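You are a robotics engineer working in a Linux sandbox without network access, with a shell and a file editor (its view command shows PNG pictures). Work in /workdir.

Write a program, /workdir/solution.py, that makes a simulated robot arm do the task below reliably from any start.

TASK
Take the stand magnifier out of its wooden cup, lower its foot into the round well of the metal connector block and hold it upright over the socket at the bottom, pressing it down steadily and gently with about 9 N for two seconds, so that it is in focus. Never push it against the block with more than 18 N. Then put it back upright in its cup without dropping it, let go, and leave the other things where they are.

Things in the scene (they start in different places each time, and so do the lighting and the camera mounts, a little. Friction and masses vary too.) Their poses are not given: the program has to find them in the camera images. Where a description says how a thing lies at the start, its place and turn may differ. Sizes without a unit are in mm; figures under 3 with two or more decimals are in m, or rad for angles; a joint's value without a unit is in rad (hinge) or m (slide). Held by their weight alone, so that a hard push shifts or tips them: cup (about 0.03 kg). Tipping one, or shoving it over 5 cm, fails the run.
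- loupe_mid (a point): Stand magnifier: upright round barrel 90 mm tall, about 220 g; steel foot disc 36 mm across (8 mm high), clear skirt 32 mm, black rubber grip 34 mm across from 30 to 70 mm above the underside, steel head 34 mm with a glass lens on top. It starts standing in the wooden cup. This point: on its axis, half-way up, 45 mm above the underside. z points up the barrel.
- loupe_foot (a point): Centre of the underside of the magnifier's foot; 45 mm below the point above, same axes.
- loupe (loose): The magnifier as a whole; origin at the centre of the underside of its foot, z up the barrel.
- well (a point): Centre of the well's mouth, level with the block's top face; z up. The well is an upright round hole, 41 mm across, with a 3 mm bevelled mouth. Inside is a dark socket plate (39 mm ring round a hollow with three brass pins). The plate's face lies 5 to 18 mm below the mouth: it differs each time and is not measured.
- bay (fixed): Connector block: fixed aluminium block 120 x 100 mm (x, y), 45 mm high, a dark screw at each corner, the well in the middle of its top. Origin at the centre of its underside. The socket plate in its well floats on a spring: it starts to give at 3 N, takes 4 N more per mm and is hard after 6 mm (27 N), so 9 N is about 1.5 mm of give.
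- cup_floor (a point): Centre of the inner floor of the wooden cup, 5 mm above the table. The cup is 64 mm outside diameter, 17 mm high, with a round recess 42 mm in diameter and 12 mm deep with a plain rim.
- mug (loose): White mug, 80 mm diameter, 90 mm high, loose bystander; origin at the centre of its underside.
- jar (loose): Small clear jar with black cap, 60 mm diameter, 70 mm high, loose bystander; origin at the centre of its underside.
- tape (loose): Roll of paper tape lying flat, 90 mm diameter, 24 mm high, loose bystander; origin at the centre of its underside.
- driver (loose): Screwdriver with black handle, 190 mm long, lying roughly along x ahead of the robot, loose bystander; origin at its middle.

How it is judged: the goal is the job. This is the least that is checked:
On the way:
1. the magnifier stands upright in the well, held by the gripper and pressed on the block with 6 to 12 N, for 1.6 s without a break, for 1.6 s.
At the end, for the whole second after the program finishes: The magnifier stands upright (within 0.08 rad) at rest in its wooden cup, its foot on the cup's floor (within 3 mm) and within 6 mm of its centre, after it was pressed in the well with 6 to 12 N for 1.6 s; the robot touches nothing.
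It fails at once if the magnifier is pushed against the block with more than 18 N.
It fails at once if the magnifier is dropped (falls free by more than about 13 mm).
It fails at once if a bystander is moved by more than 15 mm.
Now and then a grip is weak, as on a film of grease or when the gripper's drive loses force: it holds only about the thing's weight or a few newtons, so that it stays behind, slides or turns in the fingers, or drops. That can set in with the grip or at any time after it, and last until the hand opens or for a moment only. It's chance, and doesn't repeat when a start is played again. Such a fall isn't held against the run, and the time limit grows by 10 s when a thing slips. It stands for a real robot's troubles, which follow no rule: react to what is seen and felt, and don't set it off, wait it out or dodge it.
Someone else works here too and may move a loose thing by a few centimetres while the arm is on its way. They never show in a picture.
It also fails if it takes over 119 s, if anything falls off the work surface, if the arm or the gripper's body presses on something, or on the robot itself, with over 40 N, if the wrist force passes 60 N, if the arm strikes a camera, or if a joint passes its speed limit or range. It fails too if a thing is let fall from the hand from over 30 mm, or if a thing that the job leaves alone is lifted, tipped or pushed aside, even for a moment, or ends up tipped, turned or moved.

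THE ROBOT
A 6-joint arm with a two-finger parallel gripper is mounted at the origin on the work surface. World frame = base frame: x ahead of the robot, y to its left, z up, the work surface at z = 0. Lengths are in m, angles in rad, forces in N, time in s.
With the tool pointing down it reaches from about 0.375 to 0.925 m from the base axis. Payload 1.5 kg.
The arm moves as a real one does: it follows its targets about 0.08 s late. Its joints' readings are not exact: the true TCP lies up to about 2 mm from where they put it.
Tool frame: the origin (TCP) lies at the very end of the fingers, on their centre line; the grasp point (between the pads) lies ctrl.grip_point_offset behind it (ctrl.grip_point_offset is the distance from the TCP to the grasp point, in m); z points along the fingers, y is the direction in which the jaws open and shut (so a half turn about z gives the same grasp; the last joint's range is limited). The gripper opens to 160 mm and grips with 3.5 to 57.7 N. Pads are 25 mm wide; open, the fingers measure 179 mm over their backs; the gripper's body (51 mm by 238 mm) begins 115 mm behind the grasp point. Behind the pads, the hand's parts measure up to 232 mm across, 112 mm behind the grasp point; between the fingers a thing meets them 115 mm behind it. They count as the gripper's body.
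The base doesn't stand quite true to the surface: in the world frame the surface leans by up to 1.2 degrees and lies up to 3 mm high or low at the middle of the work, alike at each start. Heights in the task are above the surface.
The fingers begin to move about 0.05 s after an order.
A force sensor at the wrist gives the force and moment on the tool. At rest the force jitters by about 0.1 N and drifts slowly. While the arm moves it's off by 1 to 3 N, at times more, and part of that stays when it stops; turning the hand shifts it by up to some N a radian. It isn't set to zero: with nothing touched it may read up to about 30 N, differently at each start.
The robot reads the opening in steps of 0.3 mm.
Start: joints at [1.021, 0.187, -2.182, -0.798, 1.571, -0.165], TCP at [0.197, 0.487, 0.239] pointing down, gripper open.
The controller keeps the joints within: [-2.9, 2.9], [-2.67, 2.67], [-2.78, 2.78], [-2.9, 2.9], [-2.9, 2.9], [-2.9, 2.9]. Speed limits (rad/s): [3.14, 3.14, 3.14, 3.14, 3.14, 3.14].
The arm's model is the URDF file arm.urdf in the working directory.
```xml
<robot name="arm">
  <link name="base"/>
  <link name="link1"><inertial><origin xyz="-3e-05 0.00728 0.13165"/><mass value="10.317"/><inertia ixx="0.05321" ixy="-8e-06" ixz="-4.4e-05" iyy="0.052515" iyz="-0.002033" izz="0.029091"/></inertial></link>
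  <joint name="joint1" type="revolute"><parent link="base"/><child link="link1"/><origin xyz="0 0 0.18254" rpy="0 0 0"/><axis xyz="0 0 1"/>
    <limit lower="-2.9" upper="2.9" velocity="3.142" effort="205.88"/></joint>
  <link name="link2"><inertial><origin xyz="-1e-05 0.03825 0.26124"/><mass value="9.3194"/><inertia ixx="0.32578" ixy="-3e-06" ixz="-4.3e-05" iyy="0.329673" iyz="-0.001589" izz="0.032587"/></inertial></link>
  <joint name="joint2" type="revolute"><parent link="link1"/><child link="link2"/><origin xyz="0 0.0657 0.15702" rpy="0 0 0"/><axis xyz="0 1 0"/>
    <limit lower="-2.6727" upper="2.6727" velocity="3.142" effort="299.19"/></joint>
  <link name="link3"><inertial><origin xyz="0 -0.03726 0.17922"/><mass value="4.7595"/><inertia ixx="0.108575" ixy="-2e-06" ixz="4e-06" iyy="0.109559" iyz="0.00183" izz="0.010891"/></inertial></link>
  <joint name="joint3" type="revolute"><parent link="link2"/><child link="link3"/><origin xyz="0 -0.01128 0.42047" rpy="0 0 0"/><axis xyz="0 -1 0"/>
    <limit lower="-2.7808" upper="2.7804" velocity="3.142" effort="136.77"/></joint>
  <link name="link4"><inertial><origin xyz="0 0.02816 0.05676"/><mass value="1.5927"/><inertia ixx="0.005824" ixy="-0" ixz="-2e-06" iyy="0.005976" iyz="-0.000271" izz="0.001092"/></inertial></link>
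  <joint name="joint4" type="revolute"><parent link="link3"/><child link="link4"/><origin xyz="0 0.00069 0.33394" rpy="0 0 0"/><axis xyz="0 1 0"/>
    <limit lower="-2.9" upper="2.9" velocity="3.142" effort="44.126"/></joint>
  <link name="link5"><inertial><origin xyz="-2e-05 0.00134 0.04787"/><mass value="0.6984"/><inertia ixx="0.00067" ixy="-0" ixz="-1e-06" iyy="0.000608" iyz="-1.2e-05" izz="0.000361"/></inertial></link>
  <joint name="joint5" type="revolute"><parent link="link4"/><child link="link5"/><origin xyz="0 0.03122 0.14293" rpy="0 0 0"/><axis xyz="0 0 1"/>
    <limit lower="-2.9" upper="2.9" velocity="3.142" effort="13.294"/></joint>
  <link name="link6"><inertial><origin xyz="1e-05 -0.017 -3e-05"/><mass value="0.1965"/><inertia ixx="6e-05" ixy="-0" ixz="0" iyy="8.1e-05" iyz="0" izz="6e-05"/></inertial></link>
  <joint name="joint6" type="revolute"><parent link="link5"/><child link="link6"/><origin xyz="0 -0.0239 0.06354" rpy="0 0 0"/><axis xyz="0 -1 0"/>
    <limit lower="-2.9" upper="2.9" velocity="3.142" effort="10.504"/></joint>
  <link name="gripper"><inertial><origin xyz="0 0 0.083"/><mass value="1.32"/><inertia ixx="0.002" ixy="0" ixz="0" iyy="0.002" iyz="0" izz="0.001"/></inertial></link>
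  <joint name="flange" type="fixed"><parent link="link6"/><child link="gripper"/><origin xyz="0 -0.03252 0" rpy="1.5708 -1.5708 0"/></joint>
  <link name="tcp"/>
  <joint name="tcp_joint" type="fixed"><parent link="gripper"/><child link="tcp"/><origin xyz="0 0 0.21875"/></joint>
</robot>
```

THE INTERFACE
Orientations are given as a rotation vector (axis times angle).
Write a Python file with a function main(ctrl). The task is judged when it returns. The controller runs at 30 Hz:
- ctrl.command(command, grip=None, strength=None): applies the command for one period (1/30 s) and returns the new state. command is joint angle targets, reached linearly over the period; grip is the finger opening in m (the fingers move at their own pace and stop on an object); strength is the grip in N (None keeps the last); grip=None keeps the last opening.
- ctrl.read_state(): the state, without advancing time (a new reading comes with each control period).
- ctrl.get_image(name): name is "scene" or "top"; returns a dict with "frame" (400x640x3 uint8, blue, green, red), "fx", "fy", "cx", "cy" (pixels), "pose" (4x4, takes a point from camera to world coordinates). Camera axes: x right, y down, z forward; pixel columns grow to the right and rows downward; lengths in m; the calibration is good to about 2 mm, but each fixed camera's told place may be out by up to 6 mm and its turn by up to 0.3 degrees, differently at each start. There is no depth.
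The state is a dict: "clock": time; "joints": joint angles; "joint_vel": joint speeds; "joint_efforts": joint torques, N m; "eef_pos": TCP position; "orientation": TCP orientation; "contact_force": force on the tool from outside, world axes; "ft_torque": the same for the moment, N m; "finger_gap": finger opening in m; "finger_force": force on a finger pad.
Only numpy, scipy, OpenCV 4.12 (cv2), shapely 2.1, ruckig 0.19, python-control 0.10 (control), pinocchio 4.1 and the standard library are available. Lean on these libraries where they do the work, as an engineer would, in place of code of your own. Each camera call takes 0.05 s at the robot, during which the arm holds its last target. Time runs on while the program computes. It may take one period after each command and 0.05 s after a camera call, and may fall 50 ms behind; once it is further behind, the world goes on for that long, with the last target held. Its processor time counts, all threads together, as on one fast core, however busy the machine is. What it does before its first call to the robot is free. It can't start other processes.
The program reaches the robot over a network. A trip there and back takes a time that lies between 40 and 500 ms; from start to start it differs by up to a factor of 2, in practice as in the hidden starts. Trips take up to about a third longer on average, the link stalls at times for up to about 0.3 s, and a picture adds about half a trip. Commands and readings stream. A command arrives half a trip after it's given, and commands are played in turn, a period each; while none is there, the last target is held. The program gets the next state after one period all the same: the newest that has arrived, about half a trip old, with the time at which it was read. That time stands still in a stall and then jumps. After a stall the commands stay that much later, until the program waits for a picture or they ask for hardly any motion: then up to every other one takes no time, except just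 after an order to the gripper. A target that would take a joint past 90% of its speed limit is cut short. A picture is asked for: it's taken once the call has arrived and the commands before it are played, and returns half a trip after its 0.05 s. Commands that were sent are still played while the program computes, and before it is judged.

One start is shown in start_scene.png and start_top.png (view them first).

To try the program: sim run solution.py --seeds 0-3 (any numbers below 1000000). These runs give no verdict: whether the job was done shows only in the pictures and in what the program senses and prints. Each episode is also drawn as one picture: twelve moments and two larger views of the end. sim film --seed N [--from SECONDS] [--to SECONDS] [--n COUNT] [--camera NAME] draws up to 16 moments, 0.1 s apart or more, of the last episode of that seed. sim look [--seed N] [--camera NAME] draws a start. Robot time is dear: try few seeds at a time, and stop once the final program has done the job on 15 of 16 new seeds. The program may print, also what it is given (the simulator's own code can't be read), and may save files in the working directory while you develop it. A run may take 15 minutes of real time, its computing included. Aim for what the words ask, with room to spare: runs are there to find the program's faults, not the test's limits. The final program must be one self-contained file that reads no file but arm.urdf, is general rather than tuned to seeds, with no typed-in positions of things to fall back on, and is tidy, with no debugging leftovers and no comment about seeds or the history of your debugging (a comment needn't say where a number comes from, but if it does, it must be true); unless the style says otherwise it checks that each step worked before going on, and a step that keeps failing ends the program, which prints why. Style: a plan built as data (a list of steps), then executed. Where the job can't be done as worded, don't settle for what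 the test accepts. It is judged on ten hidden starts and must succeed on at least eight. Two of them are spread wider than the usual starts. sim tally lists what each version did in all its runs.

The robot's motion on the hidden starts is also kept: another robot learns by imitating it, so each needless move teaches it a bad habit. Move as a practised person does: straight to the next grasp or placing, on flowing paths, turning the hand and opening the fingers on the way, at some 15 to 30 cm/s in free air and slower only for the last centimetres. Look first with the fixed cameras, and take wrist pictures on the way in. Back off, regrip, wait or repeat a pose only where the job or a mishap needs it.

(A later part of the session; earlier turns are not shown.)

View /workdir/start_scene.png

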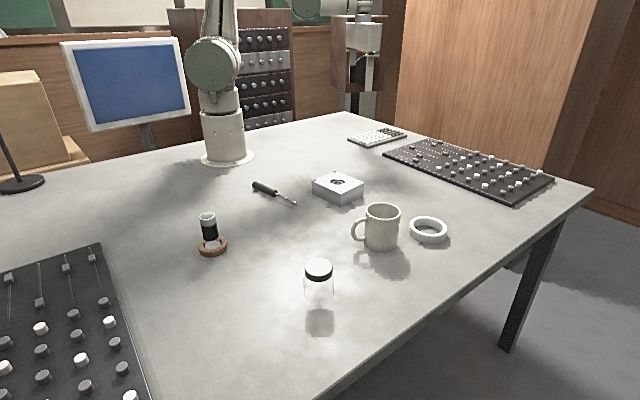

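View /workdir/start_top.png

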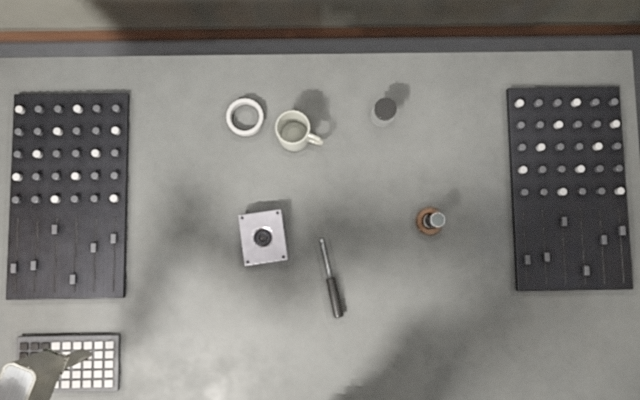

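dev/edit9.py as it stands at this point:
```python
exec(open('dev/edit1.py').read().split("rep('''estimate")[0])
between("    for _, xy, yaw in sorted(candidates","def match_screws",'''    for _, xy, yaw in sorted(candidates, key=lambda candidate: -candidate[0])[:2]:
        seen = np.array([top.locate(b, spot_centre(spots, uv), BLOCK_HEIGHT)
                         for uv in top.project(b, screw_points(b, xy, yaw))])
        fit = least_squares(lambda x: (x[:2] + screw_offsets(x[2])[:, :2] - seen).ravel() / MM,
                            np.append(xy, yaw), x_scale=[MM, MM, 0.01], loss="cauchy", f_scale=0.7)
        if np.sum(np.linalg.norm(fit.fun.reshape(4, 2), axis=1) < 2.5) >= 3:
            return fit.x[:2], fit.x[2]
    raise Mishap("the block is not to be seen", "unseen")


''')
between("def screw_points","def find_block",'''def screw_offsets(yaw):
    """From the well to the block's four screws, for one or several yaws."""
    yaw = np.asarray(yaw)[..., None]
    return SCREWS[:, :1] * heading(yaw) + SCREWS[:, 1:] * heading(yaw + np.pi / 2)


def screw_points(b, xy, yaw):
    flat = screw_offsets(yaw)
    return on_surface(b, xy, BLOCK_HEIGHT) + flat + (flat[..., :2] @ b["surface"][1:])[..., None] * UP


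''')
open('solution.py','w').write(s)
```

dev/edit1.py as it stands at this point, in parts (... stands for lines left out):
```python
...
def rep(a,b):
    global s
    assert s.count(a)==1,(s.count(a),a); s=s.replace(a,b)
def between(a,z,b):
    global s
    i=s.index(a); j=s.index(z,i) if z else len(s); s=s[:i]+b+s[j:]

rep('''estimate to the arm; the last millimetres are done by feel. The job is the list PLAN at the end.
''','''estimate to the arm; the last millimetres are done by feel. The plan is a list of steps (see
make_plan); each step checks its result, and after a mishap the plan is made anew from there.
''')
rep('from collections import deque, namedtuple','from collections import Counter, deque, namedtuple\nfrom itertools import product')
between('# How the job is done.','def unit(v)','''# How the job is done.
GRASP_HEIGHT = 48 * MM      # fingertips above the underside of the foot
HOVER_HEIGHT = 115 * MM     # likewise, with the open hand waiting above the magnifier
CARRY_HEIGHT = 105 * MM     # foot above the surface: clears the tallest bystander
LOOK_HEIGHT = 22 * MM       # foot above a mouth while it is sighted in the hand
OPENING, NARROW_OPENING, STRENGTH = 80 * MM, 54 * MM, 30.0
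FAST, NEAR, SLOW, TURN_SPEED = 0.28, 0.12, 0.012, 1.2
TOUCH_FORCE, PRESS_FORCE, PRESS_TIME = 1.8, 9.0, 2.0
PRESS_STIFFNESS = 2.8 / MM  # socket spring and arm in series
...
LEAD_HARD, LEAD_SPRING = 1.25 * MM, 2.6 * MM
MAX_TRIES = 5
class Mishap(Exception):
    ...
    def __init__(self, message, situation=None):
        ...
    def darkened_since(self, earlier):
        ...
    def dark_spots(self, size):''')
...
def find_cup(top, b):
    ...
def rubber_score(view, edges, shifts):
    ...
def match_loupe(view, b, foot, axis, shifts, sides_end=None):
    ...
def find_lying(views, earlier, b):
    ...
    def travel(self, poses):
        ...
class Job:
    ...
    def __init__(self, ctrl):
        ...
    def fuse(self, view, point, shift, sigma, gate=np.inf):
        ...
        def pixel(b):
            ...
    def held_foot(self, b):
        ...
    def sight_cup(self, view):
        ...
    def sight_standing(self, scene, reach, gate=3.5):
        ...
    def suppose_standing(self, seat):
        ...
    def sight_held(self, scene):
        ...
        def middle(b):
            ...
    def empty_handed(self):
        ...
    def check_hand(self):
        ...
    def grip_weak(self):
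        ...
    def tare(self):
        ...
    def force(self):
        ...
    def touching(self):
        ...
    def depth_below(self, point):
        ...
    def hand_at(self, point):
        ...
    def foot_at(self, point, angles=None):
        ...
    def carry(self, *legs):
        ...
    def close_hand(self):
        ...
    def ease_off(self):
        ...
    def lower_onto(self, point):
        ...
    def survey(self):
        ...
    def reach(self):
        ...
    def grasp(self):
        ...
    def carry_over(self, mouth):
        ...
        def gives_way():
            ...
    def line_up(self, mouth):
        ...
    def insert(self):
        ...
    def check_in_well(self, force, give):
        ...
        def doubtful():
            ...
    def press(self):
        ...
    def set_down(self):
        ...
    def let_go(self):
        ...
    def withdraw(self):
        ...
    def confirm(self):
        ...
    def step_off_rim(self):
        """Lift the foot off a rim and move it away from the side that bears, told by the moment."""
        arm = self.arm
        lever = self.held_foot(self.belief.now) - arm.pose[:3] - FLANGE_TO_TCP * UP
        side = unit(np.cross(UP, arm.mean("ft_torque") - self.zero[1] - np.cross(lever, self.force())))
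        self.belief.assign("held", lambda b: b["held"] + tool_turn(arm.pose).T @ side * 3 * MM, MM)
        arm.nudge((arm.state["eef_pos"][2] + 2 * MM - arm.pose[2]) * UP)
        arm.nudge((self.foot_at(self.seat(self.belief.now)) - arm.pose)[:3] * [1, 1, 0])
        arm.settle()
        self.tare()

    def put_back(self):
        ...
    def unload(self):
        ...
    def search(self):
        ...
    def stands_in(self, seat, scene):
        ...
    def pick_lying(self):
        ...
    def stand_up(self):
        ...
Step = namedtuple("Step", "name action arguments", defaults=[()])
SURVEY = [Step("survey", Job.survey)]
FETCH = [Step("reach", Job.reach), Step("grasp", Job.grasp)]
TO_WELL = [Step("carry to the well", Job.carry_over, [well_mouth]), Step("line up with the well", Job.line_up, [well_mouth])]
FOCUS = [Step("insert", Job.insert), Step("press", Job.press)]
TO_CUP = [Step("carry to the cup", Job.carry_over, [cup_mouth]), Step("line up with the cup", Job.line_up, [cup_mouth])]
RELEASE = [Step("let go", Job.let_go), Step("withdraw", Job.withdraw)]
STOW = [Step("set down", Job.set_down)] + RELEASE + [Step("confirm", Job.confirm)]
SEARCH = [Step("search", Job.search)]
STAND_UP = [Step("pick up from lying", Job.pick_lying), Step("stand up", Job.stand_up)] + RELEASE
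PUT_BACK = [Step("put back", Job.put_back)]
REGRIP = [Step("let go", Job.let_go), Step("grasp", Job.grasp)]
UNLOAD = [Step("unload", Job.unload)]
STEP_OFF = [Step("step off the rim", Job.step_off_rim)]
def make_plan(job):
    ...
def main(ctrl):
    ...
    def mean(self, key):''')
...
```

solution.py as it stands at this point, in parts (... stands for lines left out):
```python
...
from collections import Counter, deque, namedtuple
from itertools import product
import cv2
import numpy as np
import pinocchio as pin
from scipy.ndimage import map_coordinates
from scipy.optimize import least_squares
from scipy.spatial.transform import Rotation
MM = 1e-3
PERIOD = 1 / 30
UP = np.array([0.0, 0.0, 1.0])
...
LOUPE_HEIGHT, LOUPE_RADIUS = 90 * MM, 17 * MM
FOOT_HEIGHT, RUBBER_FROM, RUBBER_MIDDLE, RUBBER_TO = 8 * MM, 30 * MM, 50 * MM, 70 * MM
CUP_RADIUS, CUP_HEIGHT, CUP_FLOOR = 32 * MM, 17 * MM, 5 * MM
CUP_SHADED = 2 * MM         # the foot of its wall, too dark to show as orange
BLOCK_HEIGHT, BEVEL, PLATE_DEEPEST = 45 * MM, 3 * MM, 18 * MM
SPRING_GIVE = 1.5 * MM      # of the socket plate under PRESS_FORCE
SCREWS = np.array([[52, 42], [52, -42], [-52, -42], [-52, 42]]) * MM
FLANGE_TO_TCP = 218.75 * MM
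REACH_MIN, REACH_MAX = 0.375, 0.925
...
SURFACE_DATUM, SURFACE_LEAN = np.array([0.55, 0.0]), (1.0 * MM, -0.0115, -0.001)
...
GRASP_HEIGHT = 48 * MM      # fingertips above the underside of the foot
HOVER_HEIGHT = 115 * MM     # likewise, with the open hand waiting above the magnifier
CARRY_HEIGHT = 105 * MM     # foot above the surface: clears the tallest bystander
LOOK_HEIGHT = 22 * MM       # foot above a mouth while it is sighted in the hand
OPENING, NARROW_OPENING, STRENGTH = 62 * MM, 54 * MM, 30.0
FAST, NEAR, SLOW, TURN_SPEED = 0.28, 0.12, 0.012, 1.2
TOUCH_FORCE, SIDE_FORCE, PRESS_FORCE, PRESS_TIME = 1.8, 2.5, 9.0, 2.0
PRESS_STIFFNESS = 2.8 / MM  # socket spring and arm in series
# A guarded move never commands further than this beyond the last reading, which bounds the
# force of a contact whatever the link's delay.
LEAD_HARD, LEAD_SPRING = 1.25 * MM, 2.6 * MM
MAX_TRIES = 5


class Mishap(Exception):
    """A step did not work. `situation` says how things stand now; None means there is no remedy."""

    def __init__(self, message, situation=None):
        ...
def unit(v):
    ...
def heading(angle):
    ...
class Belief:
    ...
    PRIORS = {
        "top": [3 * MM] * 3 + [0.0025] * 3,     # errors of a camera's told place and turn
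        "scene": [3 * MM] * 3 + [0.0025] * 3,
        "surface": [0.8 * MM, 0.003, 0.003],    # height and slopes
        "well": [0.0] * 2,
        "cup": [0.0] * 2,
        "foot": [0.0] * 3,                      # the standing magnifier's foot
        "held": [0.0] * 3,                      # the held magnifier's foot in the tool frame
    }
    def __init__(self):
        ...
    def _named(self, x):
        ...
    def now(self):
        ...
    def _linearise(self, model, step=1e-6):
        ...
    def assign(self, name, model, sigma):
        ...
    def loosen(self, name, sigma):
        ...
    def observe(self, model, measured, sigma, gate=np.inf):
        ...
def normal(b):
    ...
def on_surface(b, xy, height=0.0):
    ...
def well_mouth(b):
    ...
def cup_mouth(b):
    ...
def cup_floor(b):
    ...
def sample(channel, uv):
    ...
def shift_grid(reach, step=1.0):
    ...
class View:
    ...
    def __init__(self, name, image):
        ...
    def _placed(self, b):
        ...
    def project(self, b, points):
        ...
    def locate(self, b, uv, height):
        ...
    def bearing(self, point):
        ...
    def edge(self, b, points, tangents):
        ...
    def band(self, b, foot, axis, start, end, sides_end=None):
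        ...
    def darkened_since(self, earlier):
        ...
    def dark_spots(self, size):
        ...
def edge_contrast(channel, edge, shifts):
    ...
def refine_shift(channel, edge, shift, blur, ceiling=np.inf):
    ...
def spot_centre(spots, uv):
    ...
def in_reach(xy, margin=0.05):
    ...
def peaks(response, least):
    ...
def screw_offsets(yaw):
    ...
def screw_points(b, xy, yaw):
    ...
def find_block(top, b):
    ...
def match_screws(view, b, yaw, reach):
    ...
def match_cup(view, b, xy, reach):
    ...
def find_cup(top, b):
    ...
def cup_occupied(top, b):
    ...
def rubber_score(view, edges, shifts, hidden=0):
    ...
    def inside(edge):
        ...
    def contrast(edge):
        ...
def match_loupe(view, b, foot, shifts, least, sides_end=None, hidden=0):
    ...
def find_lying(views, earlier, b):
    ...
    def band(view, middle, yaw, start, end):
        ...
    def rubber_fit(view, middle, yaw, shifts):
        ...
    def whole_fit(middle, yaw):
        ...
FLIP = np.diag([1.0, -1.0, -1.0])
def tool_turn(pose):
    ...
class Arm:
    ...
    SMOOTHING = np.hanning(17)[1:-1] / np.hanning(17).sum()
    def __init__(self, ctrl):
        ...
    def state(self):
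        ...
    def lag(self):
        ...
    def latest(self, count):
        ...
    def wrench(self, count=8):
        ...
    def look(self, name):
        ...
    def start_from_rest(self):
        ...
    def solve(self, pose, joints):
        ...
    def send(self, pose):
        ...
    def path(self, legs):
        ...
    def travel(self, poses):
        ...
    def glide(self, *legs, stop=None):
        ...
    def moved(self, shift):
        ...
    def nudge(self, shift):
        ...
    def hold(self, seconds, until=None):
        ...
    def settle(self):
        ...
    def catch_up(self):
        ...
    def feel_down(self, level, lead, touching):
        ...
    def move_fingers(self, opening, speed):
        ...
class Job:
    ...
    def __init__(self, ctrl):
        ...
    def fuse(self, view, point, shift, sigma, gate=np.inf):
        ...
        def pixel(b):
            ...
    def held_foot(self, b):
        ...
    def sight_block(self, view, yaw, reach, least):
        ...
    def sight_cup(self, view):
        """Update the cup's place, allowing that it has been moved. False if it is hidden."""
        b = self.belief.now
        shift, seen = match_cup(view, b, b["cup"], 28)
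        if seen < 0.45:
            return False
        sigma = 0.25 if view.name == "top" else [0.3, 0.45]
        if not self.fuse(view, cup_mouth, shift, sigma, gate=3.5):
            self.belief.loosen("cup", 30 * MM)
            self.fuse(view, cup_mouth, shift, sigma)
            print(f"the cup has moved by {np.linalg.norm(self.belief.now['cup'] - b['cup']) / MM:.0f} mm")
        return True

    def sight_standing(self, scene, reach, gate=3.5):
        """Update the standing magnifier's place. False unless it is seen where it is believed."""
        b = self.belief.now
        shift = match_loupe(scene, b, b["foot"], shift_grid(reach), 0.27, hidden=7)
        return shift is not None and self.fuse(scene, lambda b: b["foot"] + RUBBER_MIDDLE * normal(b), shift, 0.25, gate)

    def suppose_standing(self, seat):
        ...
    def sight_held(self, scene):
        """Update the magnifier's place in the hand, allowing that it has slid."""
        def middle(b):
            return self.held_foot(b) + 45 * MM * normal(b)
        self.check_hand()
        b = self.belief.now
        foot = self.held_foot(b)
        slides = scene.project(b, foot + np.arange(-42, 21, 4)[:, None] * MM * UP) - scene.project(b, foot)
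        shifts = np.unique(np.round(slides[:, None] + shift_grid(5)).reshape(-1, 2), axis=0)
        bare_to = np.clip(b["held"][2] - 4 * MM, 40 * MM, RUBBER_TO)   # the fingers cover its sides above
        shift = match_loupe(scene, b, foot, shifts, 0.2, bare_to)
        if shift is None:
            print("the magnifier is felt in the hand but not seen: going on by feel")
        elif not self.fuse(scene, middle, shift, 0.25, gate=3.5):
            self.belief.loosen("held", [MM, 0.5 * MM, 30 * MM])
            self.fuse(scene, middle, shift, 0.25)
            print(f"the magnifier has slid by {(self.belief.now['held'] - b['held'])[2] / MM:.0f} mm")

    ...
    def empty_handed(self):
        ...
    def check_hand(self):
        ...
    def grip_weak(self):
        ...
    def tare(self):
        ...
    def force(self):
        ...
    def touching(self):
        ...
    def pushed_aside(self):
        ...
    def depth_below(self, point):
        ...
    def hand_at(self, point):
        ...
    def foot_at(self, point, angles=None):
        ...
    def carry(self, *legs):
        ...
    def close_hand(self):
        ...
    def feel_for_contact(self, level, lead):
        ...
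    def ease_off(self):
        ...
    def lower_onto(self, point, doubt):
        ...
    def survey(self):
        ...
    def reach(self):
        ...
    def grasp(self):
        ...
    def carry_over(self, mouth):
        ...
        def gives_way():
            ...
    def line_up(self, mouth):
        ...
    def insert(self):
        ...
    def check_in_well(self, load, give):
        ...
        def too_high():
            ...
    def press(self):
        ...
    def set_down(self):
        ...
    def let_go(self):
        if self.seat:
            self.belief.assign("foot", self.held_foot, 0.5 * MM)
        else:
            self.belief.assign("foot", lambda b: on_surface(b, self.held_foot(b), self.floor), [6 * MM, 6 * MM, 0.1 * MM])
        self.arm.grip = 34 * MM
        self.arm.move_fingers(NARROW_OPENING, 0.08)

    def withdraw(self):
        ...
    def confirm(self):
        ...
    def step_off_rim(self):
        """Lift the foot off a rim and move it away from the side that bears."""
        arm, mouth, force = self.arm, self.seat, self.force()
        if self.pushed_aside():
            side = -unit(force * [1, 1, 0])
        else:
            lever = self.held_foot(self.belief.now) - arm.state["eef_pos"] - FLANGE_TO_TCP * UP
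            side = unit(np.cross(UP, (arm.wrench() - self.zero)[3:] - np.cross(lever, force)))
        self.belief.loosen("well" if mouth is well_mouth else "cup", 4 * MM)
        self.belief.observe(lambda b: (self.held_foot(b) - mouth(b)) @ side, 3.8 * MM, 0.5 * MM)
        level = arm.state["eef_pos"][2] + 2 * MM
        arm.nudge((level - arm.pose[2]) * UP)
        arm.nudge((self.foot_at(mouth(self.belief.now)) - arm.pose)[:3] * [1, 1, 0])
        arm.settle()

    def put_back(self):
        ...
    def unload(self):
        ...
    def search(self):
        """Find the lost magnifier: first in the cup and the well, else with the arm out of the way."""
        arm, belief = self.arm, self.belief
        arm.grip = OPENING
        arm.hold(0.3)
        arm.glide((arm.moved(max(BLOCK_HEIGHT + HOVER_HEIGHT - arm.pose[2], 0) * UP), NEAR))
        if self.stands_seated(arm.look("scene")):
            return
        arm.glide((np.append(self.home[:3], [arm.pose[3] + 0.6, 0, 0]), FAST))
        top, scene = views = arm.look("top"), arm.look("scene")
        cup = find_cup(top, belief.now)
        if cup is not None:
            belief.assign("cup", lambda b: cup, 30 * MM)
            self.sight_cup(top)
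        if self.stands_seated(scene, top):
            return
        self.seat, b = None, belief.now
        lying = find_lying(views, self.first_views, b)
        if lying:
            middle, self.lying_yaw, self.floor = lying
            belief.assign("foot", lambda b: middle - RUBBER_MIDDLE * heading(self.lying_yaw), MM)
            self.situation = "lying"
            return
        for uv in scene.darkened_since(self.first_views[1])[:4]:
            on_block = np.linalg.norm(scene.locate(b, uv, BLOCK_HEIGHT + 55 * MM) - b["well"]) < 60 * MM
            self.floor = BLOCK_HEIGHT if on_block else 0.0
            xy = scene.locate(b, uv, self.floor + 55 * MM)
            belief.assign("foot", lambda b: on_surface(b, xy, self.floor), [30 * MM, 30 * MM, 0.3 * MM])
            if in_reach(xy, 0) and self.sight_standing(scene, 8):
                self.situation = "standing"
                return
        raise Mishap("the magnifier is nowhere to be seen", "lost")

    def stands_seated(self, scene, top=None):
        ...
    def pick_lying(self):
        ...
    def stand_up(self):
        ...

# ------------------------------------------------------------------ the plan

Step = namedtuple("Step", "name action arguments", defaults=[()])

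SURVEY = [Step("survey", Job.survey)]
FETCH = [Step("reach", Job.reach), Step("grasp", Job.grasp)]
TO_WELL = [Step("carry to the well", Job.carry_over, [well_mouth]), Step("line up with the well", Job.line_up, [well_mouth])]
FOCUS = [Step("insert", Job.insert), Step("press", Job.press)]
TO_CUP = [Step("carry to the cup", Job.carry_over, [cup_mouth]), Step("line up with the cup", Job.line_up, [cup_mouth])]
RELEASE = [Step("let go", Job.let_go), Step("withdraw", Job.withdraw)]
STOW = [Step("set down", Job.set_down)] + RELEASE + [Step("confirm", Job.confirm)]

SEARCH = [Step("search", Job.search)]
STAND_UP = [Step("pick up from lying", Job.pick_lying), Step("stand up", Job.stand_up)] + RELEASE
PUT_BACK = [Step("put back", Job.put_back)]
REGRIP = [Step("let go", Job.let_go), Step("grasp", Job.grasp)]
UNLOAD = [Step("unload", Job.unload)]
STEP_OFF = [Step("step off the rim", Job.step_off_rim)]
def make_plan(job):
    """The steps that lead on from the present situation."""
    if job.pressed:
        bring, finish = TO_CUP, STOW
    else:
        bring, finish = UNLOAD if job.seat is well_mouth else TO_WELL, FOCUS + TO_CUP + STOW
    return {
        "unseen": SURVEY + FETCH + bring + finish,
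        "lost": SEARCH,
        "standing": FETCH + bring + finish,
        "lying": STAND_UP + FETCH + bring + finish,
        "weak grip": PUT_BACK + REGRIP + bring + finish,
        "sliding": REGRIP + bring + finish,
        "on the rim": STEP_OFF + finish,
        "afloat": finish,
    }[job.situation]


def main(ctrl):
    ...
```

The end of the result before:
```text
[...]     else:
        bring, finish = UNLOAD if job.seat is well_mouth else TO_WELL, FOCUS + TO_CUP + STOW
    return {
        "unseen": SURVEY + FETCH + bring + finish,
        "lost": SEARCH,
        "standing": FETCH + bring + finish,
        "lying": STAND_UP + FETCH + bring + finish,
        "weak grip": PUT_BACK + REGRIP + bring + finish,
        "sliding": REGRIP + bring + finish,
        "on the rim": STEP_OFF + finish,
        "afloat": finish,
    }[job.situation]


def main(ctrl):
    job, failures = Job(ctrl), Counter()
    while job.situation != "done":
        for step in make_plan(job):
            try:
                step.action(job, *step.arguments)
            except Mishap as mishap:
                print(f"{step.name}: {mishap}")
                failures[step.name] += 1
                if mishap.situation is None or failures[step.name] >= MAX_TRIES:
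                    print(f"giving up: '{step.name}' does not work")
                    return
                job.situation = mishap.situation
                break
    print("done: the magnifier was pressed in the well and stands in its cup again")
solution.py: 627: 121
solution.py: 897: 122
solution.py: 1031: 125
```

```bash
cd /workdir; cat > dev/edit10.py <<'E'
exec(open('dev/edit1.py').read().split("rep('''estimate")[0])
rep('''        b = self.belief.now
        shift = match_loupe(scene, b, b["foot"], shift_grid(reach), 0.27, hidden=7)
        return shift is not None and self.fuse(scene, lambda b: b["foot"] + RUBBER_MIDDLE * normal(b), shift, 0.25, gate)''','''        def middle(b):
            return b["foot"] + RUBBER_MIDDLE * normal(b)
        b = self.belief.now
        shift = match_loupe(scene, b, b["foot"], shift_grid(reach), 0.27, hidden=7)
        return shift is not None and self.fuse(scene, middle, shift, 0.25, gate)''')
rep('''self.floor), [6 * MM, 6 * MM, 0.1 * MM])''','''self.floor),
                               [6 * MM, 6 * MM, 0.1 * MM])''')
rep('''[well_mouth]), Step("line up''','''[well_mouth]),
           Step("line up''')
rep('''[cup_mouth]), Step("line up''','''[cup_mouth]),
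          Step("line up''')
rep("[arm.pose[3] + 0.6, 0, 0]","[self.yaw + 0.6, 0, 0]")
rep("MAX_TRIES = 5","MAX_TRIES = 6")
rep('''        level = arm.state["eef_pos"][2] + 2 * MM
        arm.nudge((level - arm.pose[2]) * UP)''','''        arm.nudge((arm.state["eef_pos"][2] + 2 * MM - arm.pose[2]) * UP)''')
rep('''        bring, finish = UNLOAD if job.seat is well_mouth else TO_WELL, FOCUS + TO_CUP + STOW''','''        bring, finish = (UNLOAD if job.seat is well_mouth else TO_WELL), FOCUS + TO_CUP + STOW''')
rep('''# force of a contact whatever the link's delay.''','''# force of a contact whatever the link's delay: the first where it may be hard, else the second.''')
open('solution.py','w').write(s)
E
python dev/edit10.py; wc -l solution.py; sed -n '62,/^# -* the job/p' solution.py
```

```text
1081 solution.py

def heading(angle):
    """Horizontal unit vector(s) at the given angle(s) from the x axis."""
    return np.stack([np.cos(angle), np.sin(angle), np.zeros_like(angle)], -1)


# ------------------------------------------------------------------ estimation

class Belief:
    """Extended Kalman filter over named quantities. A model is a function of their values."""

    PRIORS = {
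        "top": [3 * MM] * 3 + [0.0025] * 3,     # errors of a camera's told place and turn
        "scene": [3 * MM] * 3 + [0.0025] * 3,
        "surface": [0.8 * MM, 0.003, 0.003],    # height and slopes
        "well": [0.0] * 2,
        "cup": [0.0] * 2,
        "foot": [0.0] * 3,                      # the standing magnifier's foot
        "held": [0.0] * 3,                      # the held magnifier's foot in the tool frame
    }

    def __init__(self):
        ends = np.cumsum([len(s) for s in self.PRIORS.values()])
        self.slots = {n: slice(e - len(s), e) for (n, s), e in zip(self.PRIORS.items(), ends)}
        self.cov = np.diag(np.concatenate(list(self.PRIORS.values())) ** 2)
        self.mean = np.zeros(len(self.cov))
        self.mean[self.slots["surface"]] = SURFACE_LEAN

    def _named(self, x):
        return {name: x[slot] for name, slot in self.slots.items()}

    @property
    def now(self):
        return self._named(self.mean.copy())

    def _linearise(self, model, step=1e-6):
        value = np.atleast_1d(model(self.now))
        moved = [np.atleast_1d(model(self._named(x))) for x in self.mean + step * np.eye(len(self.mean))]
        return value, (np.array(moved) - value).T / step

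    def assign(self, name, model, sigma):
        """Set a quantity to a model of the present ones, give or take sigma."""
        value, jac = self._linearise(model)
        slot, change = self.slots[name], np.eye(len(self.mean))
        change[slot] = jac
        self.mean[slot] = value
        self.cov = change @ self.cov @ change.T
        self.cov[slot, slot] += np.diag(np.broadcast_to(sigma, value.shape) ** 2)

    def loosen(self, name, sigma):
        self.assign(name, lambda b: b[name], sigma)

    def observe(self, model, measured, sigma, gate=np.inf):
        """Fuse a measurement, unless it is over `gate` standard deviations off. True if fused."""
        value, jac = self._linearise(model)
        spread = jac @ self.cov @ jac.T + np.diag(np.broadcast_to(sigma, value.shape) ** 2)
        error = measured - value
        if error @ np.linalg.solve(spread, error) > gate ** 2:
            return False
        gain = np.linalg.solve(spread, jac @ self.cov).T
        self.mean += gain @ error
        self.cov -= gain @ spread @ gain.T
        return True


def normal(b):
    return unit(np.append(-b["surface"][1:], 1.0))


def on_surface(b, xy, height=0.0):
    """The point `height` above the surface's point at xy."""
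    z = b["surface"][0] + b["surface"][1:] @ (xy[:2] - SURFACE_DATUM)
    return np.append(xy[:2], z) + height * normal(b)


def well_mouth(b):
    return on_surface(b, b["well"], BLOCK_HEIGHT)


def cup_mouth(b):
    return on_surface(b, b["cup"], CUP_HEIGHT)


def cup_floor(b):
    return on_surface(b, b["cup"], CUP_FLOOR)


# ------------------------------------------------------------------ vision

def sample(channel, uv):
    return map_coordinates(channel, [uv[..., 1], uv[..., 0]], order=1, mode="nearest")


def shift_grid(reach, step=1.0):
    ticks = np.arange(-reach, reach + step / 2, step)
    return np.stack(np.meshgrid(ticks, ticks), -1).reshape(-1, 2)


class View:
    """One picture with its camera model."""

    def __init__(self, name, image):
        self.name = name
        self.focal = np.array([image["fx"], image["fy"]])
        self.centre = np.array([image["cx"], image["cy"]])
        self.pose = np.array(image["pose"])
        colour = cv2.cvtColor(image["frame"].astype(np.float32), cv2.COLOR_BGR2YCrCb)
        self.grey = colour[..., 0].copy()
        self.shade = np.log(self.grey + 20)
        self.orange = 1.5 * colour[..., 1] - 0.5 * colour[..., 2]

    def _placed(self, b):
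        error = b[self.name]
        return pin.exp3(error[3:]) @ self.pose[:3, :3], self.pose[:3, 3] + error[:3]

    def project(self, b, points):
        turn, eye = self._placed(b)
        p = (points - eye) @ turn
        return p[..., :2] / p[..., 2:] * self.focal + self.centre

    def locate(self, b, uv, height):
        """The surface's xy under the point that is seen at uv, `height` above the surface."""
        turn, eye = self._placed(b)
        ray, up = turn @ np.append((uv - self.centre) / self.focal, 1.0), normal(b)
        along = (on_surface(b, eye, height) - eye) @ up / (ray @ up)
        return (eye + along * ray - height * up)[:2]

    def bearing(self, point):
        """Angle of the horizontal direction from a point to the camera."""
        to_eye = self.pose[:3, 3] - point
        return np.arctan2(to_eye[1], to_eye[0])

    def edge(self, b, points, tangents):
        """Pixels of an outline that runs anticlockwise as seen, and its outward normals."""
        uv = self.project(b, points)
        along = unit(self.project(b, points + MM * tangents) - uv)
        return uv, np.stack([-along[:, 1], along[:, 0]], -1)

    def band(self, b, foot, axis, start, end, sides_end=None):
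        """Edges of the barrel between two heights along its axis: lower arc, side, upper arc, side."""
        side = unit(np.cross(axis, self.pose[:3, 3] - foot))
        front = np.cross(side, axis)
        arc = np.linspace(-0.9, 0.9, 10)[:, None]
        ring = np.cos(arc) * front + np.sin(arc) * side
        heights = np.linspace(start + 3 * MM, (sides_end or end) - 3 * MM, 10)[:, None]
        edges = []
        for sign, level in ((1, start), (-1, end)):
            edges.append(self.edge(b, foot + LOUPE_RADIUS * ring + level * axis, sign * np.cross(axis, ring)))
            edges.append(self.edge(b, foot + sign * LOUPE_RADIUS * side + heights * axis, sign * axis))
        return edges

    def darkened_since(self, earlier):
        """Pixels where something dark has turned up."""
        return peaks(cv2.GaussianBlur(earlier.shade - self.shade, (0, 0), 3), 0.3)

    def dark_spots(self, size):
        disc = cv2.getStructuringElement(cv2.MORPH_ELLIPSE, (size, size))
        return cv2.morphologyEx(self.grey, cv2.MORPH_BLACKHAT, disc)


def edge_contrast(channel, edge, shifts):
    """For each shift and each point of an outline: how much higher the channel is outside it."""
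    uv, out = edge
    at = uv + shifts[:, None]
    return sample(channel, at + out) - sample(channel, at - out)


def refine_shift(channel, edge, shift, blur, ceiling=np.inf):
    """Sub-pixel shift of an outline onto the steepest rises; hidden parts count for little."""
    uv, out = edge
    offsets = blur * np.linspace(-1, 1, 33)
    design = np.column_stack([out, np.ones(len(out))])
    half_step = 0.375 * blur * out[:, None]
    for _ in range(3):
        at = (uv + shift)[:, None] + offsets[:, None] * out[:, None]
        outer, inner = (np.minimum(sample(channel, at + side), ceiling) for side in (half_step, -half_step))
        rise = outer - inner
        peak = rise.max(1)
        mass = np.clip(rise - 0.5 * peak[:, None], 0, None) + 1e-9
        found = mass @ offsets / mass.sum(1)
        weight = np.clip(peak / max(np.percentile(peak, 30), 0.4 * peak.mean(), 1e-6), 0, 1) ** 2
        weight *= np.abs(offsets[rise.argmax(1)]) < 0.95 * blur
        fit = least_squares(lambda x: np.append(weight * (design @ x - found), 0.5 * x[2]),
                            np.zeros(3), loss="cauchy", f_scale=0.3)
        shift = shift + fit.x[:2]
    return shift


def spot_centre(spots, uv):
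    for _ in range(6):
        near = np.round(uv) + shift_grid(3)
        weight = sample(spots, near) ** 2 * np.exp(-((near - uv) ** 2).sum(1) / 4.5) + 1e-9
        uv = weight @ near / weight.sum()
    return uv


def in_reach(xy, margin=0.05):
    return xy[0] > 0 and REACH_MIN - margin < np.hypot(*xy) < REACH_MAX + margin


def peaks(response, least):
    """Pixels of a response's local maxima, the strongest first."""
    rows, cols = np.nonzero((response == cv2.dilate(response, np.ones((15, 15)))) & (response > least))
    order = np.argsort(-response[rows, cols])
    return np.column_stack([cols, rows])[order].astype(float)


def screw_offsets(yaw):
    """From the well to the block's four screws, for one or several yaws."""
    yaw = np.asarray(yaw)[..., None]
    return SCREWS[:, :1] * heading(yaw) + SCREWS[:, 1:] * heading(yaw + np.pi / 2)


def screw_points(b, xy, yaw):
    flat = screw_offsets(yaw)
    return on_surface(b, xy, BLOCK_HEIGHT) + flat + (flat[..., :2] @ b["surface"][1:])[..., None] * UP


def find_block(top, b):
    """Place and yaw of the block: a dark disc with four dark screws round it."""
    discs = cv2.GaussianBlur(top.grey, (0, 0), 10) - cv2.GaussianBlur(top.grey, (0, 0), 4)
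    spots = top.dark_spots(7)
    wide_spots = cv2.dilate(spots, np.ones((3, 3)))
    yaws, ring = np.arange(0, np.pi, 0.03), heading(np.arange(16) * np.pi / 8)
    candidates = []
    for xy in filter(in_reach, (top.locate(b, uv, BLOCK_HEIGHT) for uv in peaks(discs, 6))):
        mouth = on_surface(b, xy, BLOCK_HEIGHT)
        face, hole = (sample(top.grey, top.project(b, mouth + radius * ring)) for radius in (30 * MM, 14 * MM))
        contrast = np.percentile(face - hole, 25)
        screws = np.sort(sample(wide_spots, top.project(b, screw_points(b, xy, yaws))))[:, :2].mean(1)
        if contrast > 10 and screws.max() > 6:
            candidates.append((contrast * screws.max(), xy, yaws[screws.argmax()]))
    for _, xy, yaw in sorted(candidates, key=lambda candidate: -candidate[0])[:2]:
        seen = np.array([top.locate(b, spot_centre(spots, uv), BLOCK_HEIGHT)
                         for uv in top.project(b, screw_points(b, xy, yaw))])
        fit = least_squares(lambda x: (x[:2] + screw_offsets(x[2])[:, :2] - seen).ravel() / MM,
                            np.append(xy, yaw), x_scale=[MM, MM, 0.01], loss="cauchy", f_scale=0.7)
        if np.sum(np.linalg.norm(fit.fun.reshape(4, 2), axis=1) < 2.5) >= 3:
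            return fit.x[:2], fit.x[2]
    raise Mishap("the block is not to be seen", "unseen")


def match_screws(view, b, yaw, reach):
    """Shift in the picture of the block's screws from their believed places, and how many agree."""
    spots = view.dark_spots(7 if view.name == "top" else 5)
    expected = view.project(b, screw_points(b, b["well"], yaw))
    shifts = shift_grid(reach, 0.5)
    rough = shifts[np.log(sample(spots, expected + shifts[:, None]) + 5).sum(1).argmax()]
    found = np.array([spot_centre(spots, uv) for uv in expected + rough])
    shifts = found - expected
    good = (sample(spots, found) > 8) & (np.linalg.norm(shifts - np.median(shifts, 0), axis=1) < 0.9)
    return (shifts[good].mean(0) if good.any() else None), good.sum()


def match_cup(view, b, xy, reach):
    """Shift in the picture of the cup's outline from a place, and the share of it that is seen."""
    base = on_surface(b, xy)
    angles = (np.arange(48) + 0.5) * np.pi / 24
    near_side = np.cos(angles) > CUP_RADIUS / np.linalg.norm((view.pose[:3, 3] - base)[:2])
    angles = angles + view.bearing(base)
    heights = np.where(near_side, CUP_SHADED, CUP_HEIGHT)
    points = base + CUP_RADIUS * heading(angles) + heights[:, None] * normal(b)
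    uv, out = edge = view.edge(b, points, heading(angles + np.pi / 2))
    shifts = shift_grid(reach)
    contrast = edge_contrast(-view.orange, edge, shifts)
    rough = shifts[(np.sign(contrast) * np.sqrt(np.abs(contrast))).mean(1).argmax()]
    shift = refine_shift(-view.orange, edge, rough, blur=2.0)
    return shift, np.mean(edge_contrast(-view.orange, (uv, 2.5 * out), shift[None]) > 9)


def find_cup(top, b):
    """Place of the cup: of the orange patches within reach, the one that best has its outline."""
    patches = cv2.GaussianBlur(top.orange, (0, 0), 7) - cv2.GaussianBlur(top.orange, (0, 0), 20)
    places = [xy for xy in (top.locate(b, uv, CUP_HEIGHT) for uv in peaks(patches, 2.5)) if in_reach(xy)]
    matches = [(xy, *match_cup(top, b, xy, 10)) for xy in places[:5]]
    xy, shift, seen = max(matches, key=lambda match: match[2], default=(None, None, 0))
    return top.locate(b, top.project(b, on_surface(b, xy)) + shift, 0) if seen > 0.5 else None


def cup_occupied(top, b):
    """True if the cup's wooden floor is covered."""
    rim = sample(top.orange, top.project(b, cup_mouth(b) + 26 * MM * heading(np.arange(16) * np.pi / 8)))
    floor = sample(top.orange, top.project(b, cup_floor(b)) + shift_grid(2))
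    return np.median(rim) - np.median(floor) > 0.6 * (np.median(rim) - np.median(top.orange))


def rubber_score(view, edges, shifts, hidden=0):
    """For each shift, how well the picture is evenly dark inside the four edges and lighter outside.

    The first edge, the lower one, may be hidden by up to `hidden` pixels behind a nearer thing.
    """
    def inside(edge):
        return sample(view.shade, edge[0] - edge[1] + shifts[:, None])

    def contrast(edge):
        return (edge_contrast(view.shade, edge, shifts) - np.maximum(inside(edge) - dark, 0)).mean(1)

    dark = np.median(np.hstack([inside(edge) for edge in edges]), 1, keepdims=True) + 0.15
    (uv, out), others = edges[0], edges[1:]
    lower = np.max([contrast((uv - k * out.mean(0), out)) * (0.7 if k else 1) for k in range(hidden + 1)], 0)
    return np.prod(np.clip([lower] + [contrast(edge) for edge in others], 0.02, None), 0) ** 0.25


def match_loupe(view, b, foot, shifts, least, sides_end=None, hidden=0):
    """Shift in the picture of the upright magnifier's rubber from a place; None if it is not there."""
    edges = view.band(b, foot, normal(b), RUBBER_FROM, RUBBER_TO, sides_end)
    score = rubber_score(view, edges, shifts, hidden)
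    if score.max() < least:
        return None
    nearness = 1 + 0.5 * np.exp(-(shifts ** 2).sum(1) / 12)
    shifts = shifts[(score * nearness).argmax()] + shift_grid(0.5, 0.5)
    rough = shifts[rubber_score(view, edges, shifts, hidden).argmax()]
    uv, out = (np.vstack(part) for part in zip(*edges))
    # Clipping the lower edge at the head's brightness keeps a bright thing in front from attracting it.
    ceiling = np.full((len(uv), 1), np.inf)
    ceiling[:len(edges[0][0])] = np.median(sample(view.grey, edges[2][0] + rough + 2 * edges[2][1]))
    return refine_shift(view.grey, (uv, out), rough, 1.3, ceiling)


def find_lying(views, earlier, b):
    """Middle of the rubber, yaw (foot to head) and floor height of the magnifier if it lies, else None.

    The black rubber gives its place and its line; the steel parts tell the head from the foot.
    """
    top = views[0]
    changes = [view.shade - before.shade for view, before in zip(views, earlier)]

    def band(view, middle, yaw, start, end):
        return view.band(b, middle - RUBBER_MIDDLE * heading(yaw), heading(yaw), start, end)

    def rubber_fit(view, middle, yaw, shifts):
        score = rubber_score(view, band(view, middle, yaw, RUBBER_FROM, RUBBER_TO), shifts)
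        return score.max(), shifts[score.argmax()]

    def whole_fit(middle, yaw):
        total = 1.0
        for view, change, least in zip(views, changes, (0.3, 0.2)):
            score, shift = rubber_fit(view, middle, yaw, shift_grid(3))
            if score < least:
                return 0.0
            steel = band(view, middle, yaw, 0, FOOT_HEIGHT) + band(view, middle, yaw, RUBBER_TO, LOUPE_HEIGHT)[1:]
            total *= score * np.mean([np.sqrt(np.abs(edge_contrast(change, edge, shift[None]))) for edge in steel]) ** 2
        return total

    fits = []
    for uv, height in product(top.darkened_since(earlier[0])[:4], LOUPE_RADIUS + np.array([0, BLOCK_HEIGHT])):
        xy = top.locate(b, uv, height)
        if in_reach(xy) and (height < BLOCK_HEIGHT or np.linalg.norm(xy - b["well"]) < 80 * MM):
            middle = on_surface(b, xy, height)
            fits += [(whole_fit(middle, yaw), middle, yaw, height) for yaw in np.radians(np.arange(0, 360, 7.5))]
    score, middle, yaw, height = max(fits, key=lambda fit: fit[0], default=(0.0,) * 4)
    if not score:
        return None
    fine = [(*rubber_fit(top, middle, a, shift_grid(3, 0.5)), a) for a in yaw + np.radians(np.arange(-14, 15, 2))]
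    _, shift, yaw = max(fine, key=lambda fit: fit[0])
    return on_surface(b, top.locate(b, top.project(b, middle) + shift, height), height), yaw, height - LOUPE_RADIUS


# ------------------------------------------------------------------ the arm

FLIP = np.diag([1.0, -1.0, -1.0])


def tool_turn(pose):
    """A pose is the TCP's x, y, z, then yaw, pitch and roll; no angles means pointing down."""
    return pin.rpy.rpyToMatrix(pose[5], pose[4], pose[3]) @ FLIP


class Arm:
    """Smooth Cartesian moves, guarded moves and pictures, over a link that lags."""

    SMOOTHING = np.hanning(17)[1:-1] / np.hanning(17).sum()

    def __init__(self, ctrl):
        self.model = pin.buildModelFromUrdf("arm.urdf")
        self.data = self.model.createData()
        self.tcp = self.model.getFrameId("tcp")
        self.ctrl = ctrl
        self.readings = deque([ctrl.read_state()], maxlen=8)
        self.trips = []
        self.joints = self.pose = self.grip = None

    @property
    def state(self):
        return self.readings[-1]

    @property
    def lag(self):
        """Time from giving a command to reading its effect."""
        return min(self.trips) + 0.12

    def latest(self, count):
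        return list(self.readings)[-count:]

    def wrench(self, count=8):
        """Force and moment at the wrist, averaged over the latest readings."""
        return np.mean([np.append(r["contact_force"], r["ft_torque"]) for r in self.latest(count)], 0)

    def look(self, name):
        before = self.state["clock"]
        view = View(name, self.ctrl.get_image(name))
        self.readings.append(self.ctrl.read_state())
        self.trips.append((self.state["clock"] - before - 0.05) / (1.5 if before else 1.0))
        return view

    def start_from_rest(self):
        self.joints = np.array(self.state["joints"])
        angles = (Rotation.from_rotvec(self.state["orientation"]) * Rotation.from_matrix(FLIP)).as_euler("ZYX")
        self.pose = np.append(self.state["eef_pos"], angles)

    def solve(self, pose, joints):
        """Joint angles for a pose, by Newton's method from nearby ones."""
        turn = tool_turn(pose)
        for _ in range(10):
            pin.framesForwardKinematics(self.model, self.data, joints)
            frame = self.data.oMf[self.tcp]
            error = np.append(pose[:3] - frame.translation, pin.log3(turn @ frame.rotation.T))
            if np.abs(error).max() < 1e-6:
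                if np.all(np.abs(joints) < self.model.upperPositionLimit - 0.01):
                    return joints
                break
            jac = pin.computeFrameJacobian(self.model, self.data, joints, self.tcp, pin.LOCAL_WORLD_ALIGNED)
            joints = joints + np.linalg.solve(jac, error)
        raise Mishap(f"the arm cannot reach {np.round(pose, 3)}")

    def send(self, pose):
        self.joints, self.pose = self.solve(pose, self.joints), np.array(pose)
        self.readings.append(self.ctrl.command(self.joints, self.grip, STRENGTH))

    def path(self, legs):
        """One pose per period along straight legs (pose, speed), kept off the base."""
        poses, start = [], self.pose
        for goal, speed in legs:
            seconds = max(np.linalg.norm((goal - start)[:3]) / speed, np.abs(goal - start)[3:].max() / TURN_SPEED)
            leg = np.linspace(start, goal, int(np.ceil(seconds / PERIOD)) + 1)[1:]
            least = min(REACH_MIN + 0.02, np.hypot(*start[:2]), np.hypot(*goal[:2]))
            leg[:, :2] *= np.maximum(1, least / np.linalg.norm(leg[:, :2], axis=1))[:, None]
            poses.extend(leg)
            start = goal
        return poses

    def travel(self, poses):
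        """Joint travel through the poses; infinite if the wrist would fold, flip or come low."""
        joints, total = self.joints, 0.0
        for pose in self.path([(pose, FAST) for pose in poses])[::3]:
            try:
                joints, before = self.solve(pose, joints), joints
            except Mishap:
                return np.inf
            step = np.abs(joints - before).max()
            wrist = self.data.oMi[4].translation
            if (step > 0.25 or abs(joints[3]) > 2.2 or np.sin(joints[4]) < 0.4
                    or wrist[2] < 0.13 or np.hypot(*wrist[:2]) < 0.17):
                return np.inf
            total += step
        return total

    def glide(self, *legs, stop=None):
        """Flow along the legs with rounded corners. Brakes and returns False once stop() holds."""
        window = deque([self.pose] * len(self.SMOOTHING), maxlen=len(self.SMOOTHING))
        finished = True
        for pose in self.path(legs):
            if stop and stop():
                finished = False
                break
            window.append(pose)
            self.send(self.SMOOTHING @ window)
        for _ in range(len(window) - 1):
            window.append(window[-1])
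            self.send(self.SMOOTHING @ window)
        return finished

    def moved(self, shift):
        return self.pose + np.append(shift, np.zeros(3))

    def nudge(self, shift):
        """A move of a few millimetres."""
        start, goal = self.pose, self.moved(shift)
        for share in np.linspace(0, np.pi, 7)[1:]:
            self.send(start + (goal - start) * (1 - np.cos(share)) / 2)

    def hold(self, seconds, until=None):
        """Stay put for that long by the robot's clock. Returns True as soon as until() holds."""
        end = self.state["clock"] + seconds
        while self.state["clock"] < end:
            self.send(self.pose)
            if until and until():
                return True
        return False

    def settle(self):
        """Wait until the recent readings show the last command's effect."""
        self.hold(self.lag + 0.2)

    def catch_up(self):
        self.hold(2.0, until=lambda: np.linalg.norm(self.state["eef_pos"] - self.pose[:3]) < MM)

    def feel_down(self, level, lead, touching):
        """Creep down to a level, at most `lead` ahead of the readings. True once touching()."""
        end = self.state["clock"] + 2.0 + 2 * self.lag * (self.pose[2] - level) / lead
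        while self.pose[2] > level + 1e-6 and self.state["clock"] < end:
            if touching():
                return True
            z = max(self.pose[2] - PERIOD * lead / self.lag, self.state["eef_pos"][2] - lead, level)
            self.send(self.moved(UP * min(z - self.pose[2], 0)))
        return touching()

    def move_fingers(self, opening, speed):
        for self.grip in np.linspace(self.grip, opening, int(abs(opening - self.grip) / speed / PERIOD) + 2)[1:]:
            self.send(self.pose)


# ------------------------------------------------------------------ the job
```

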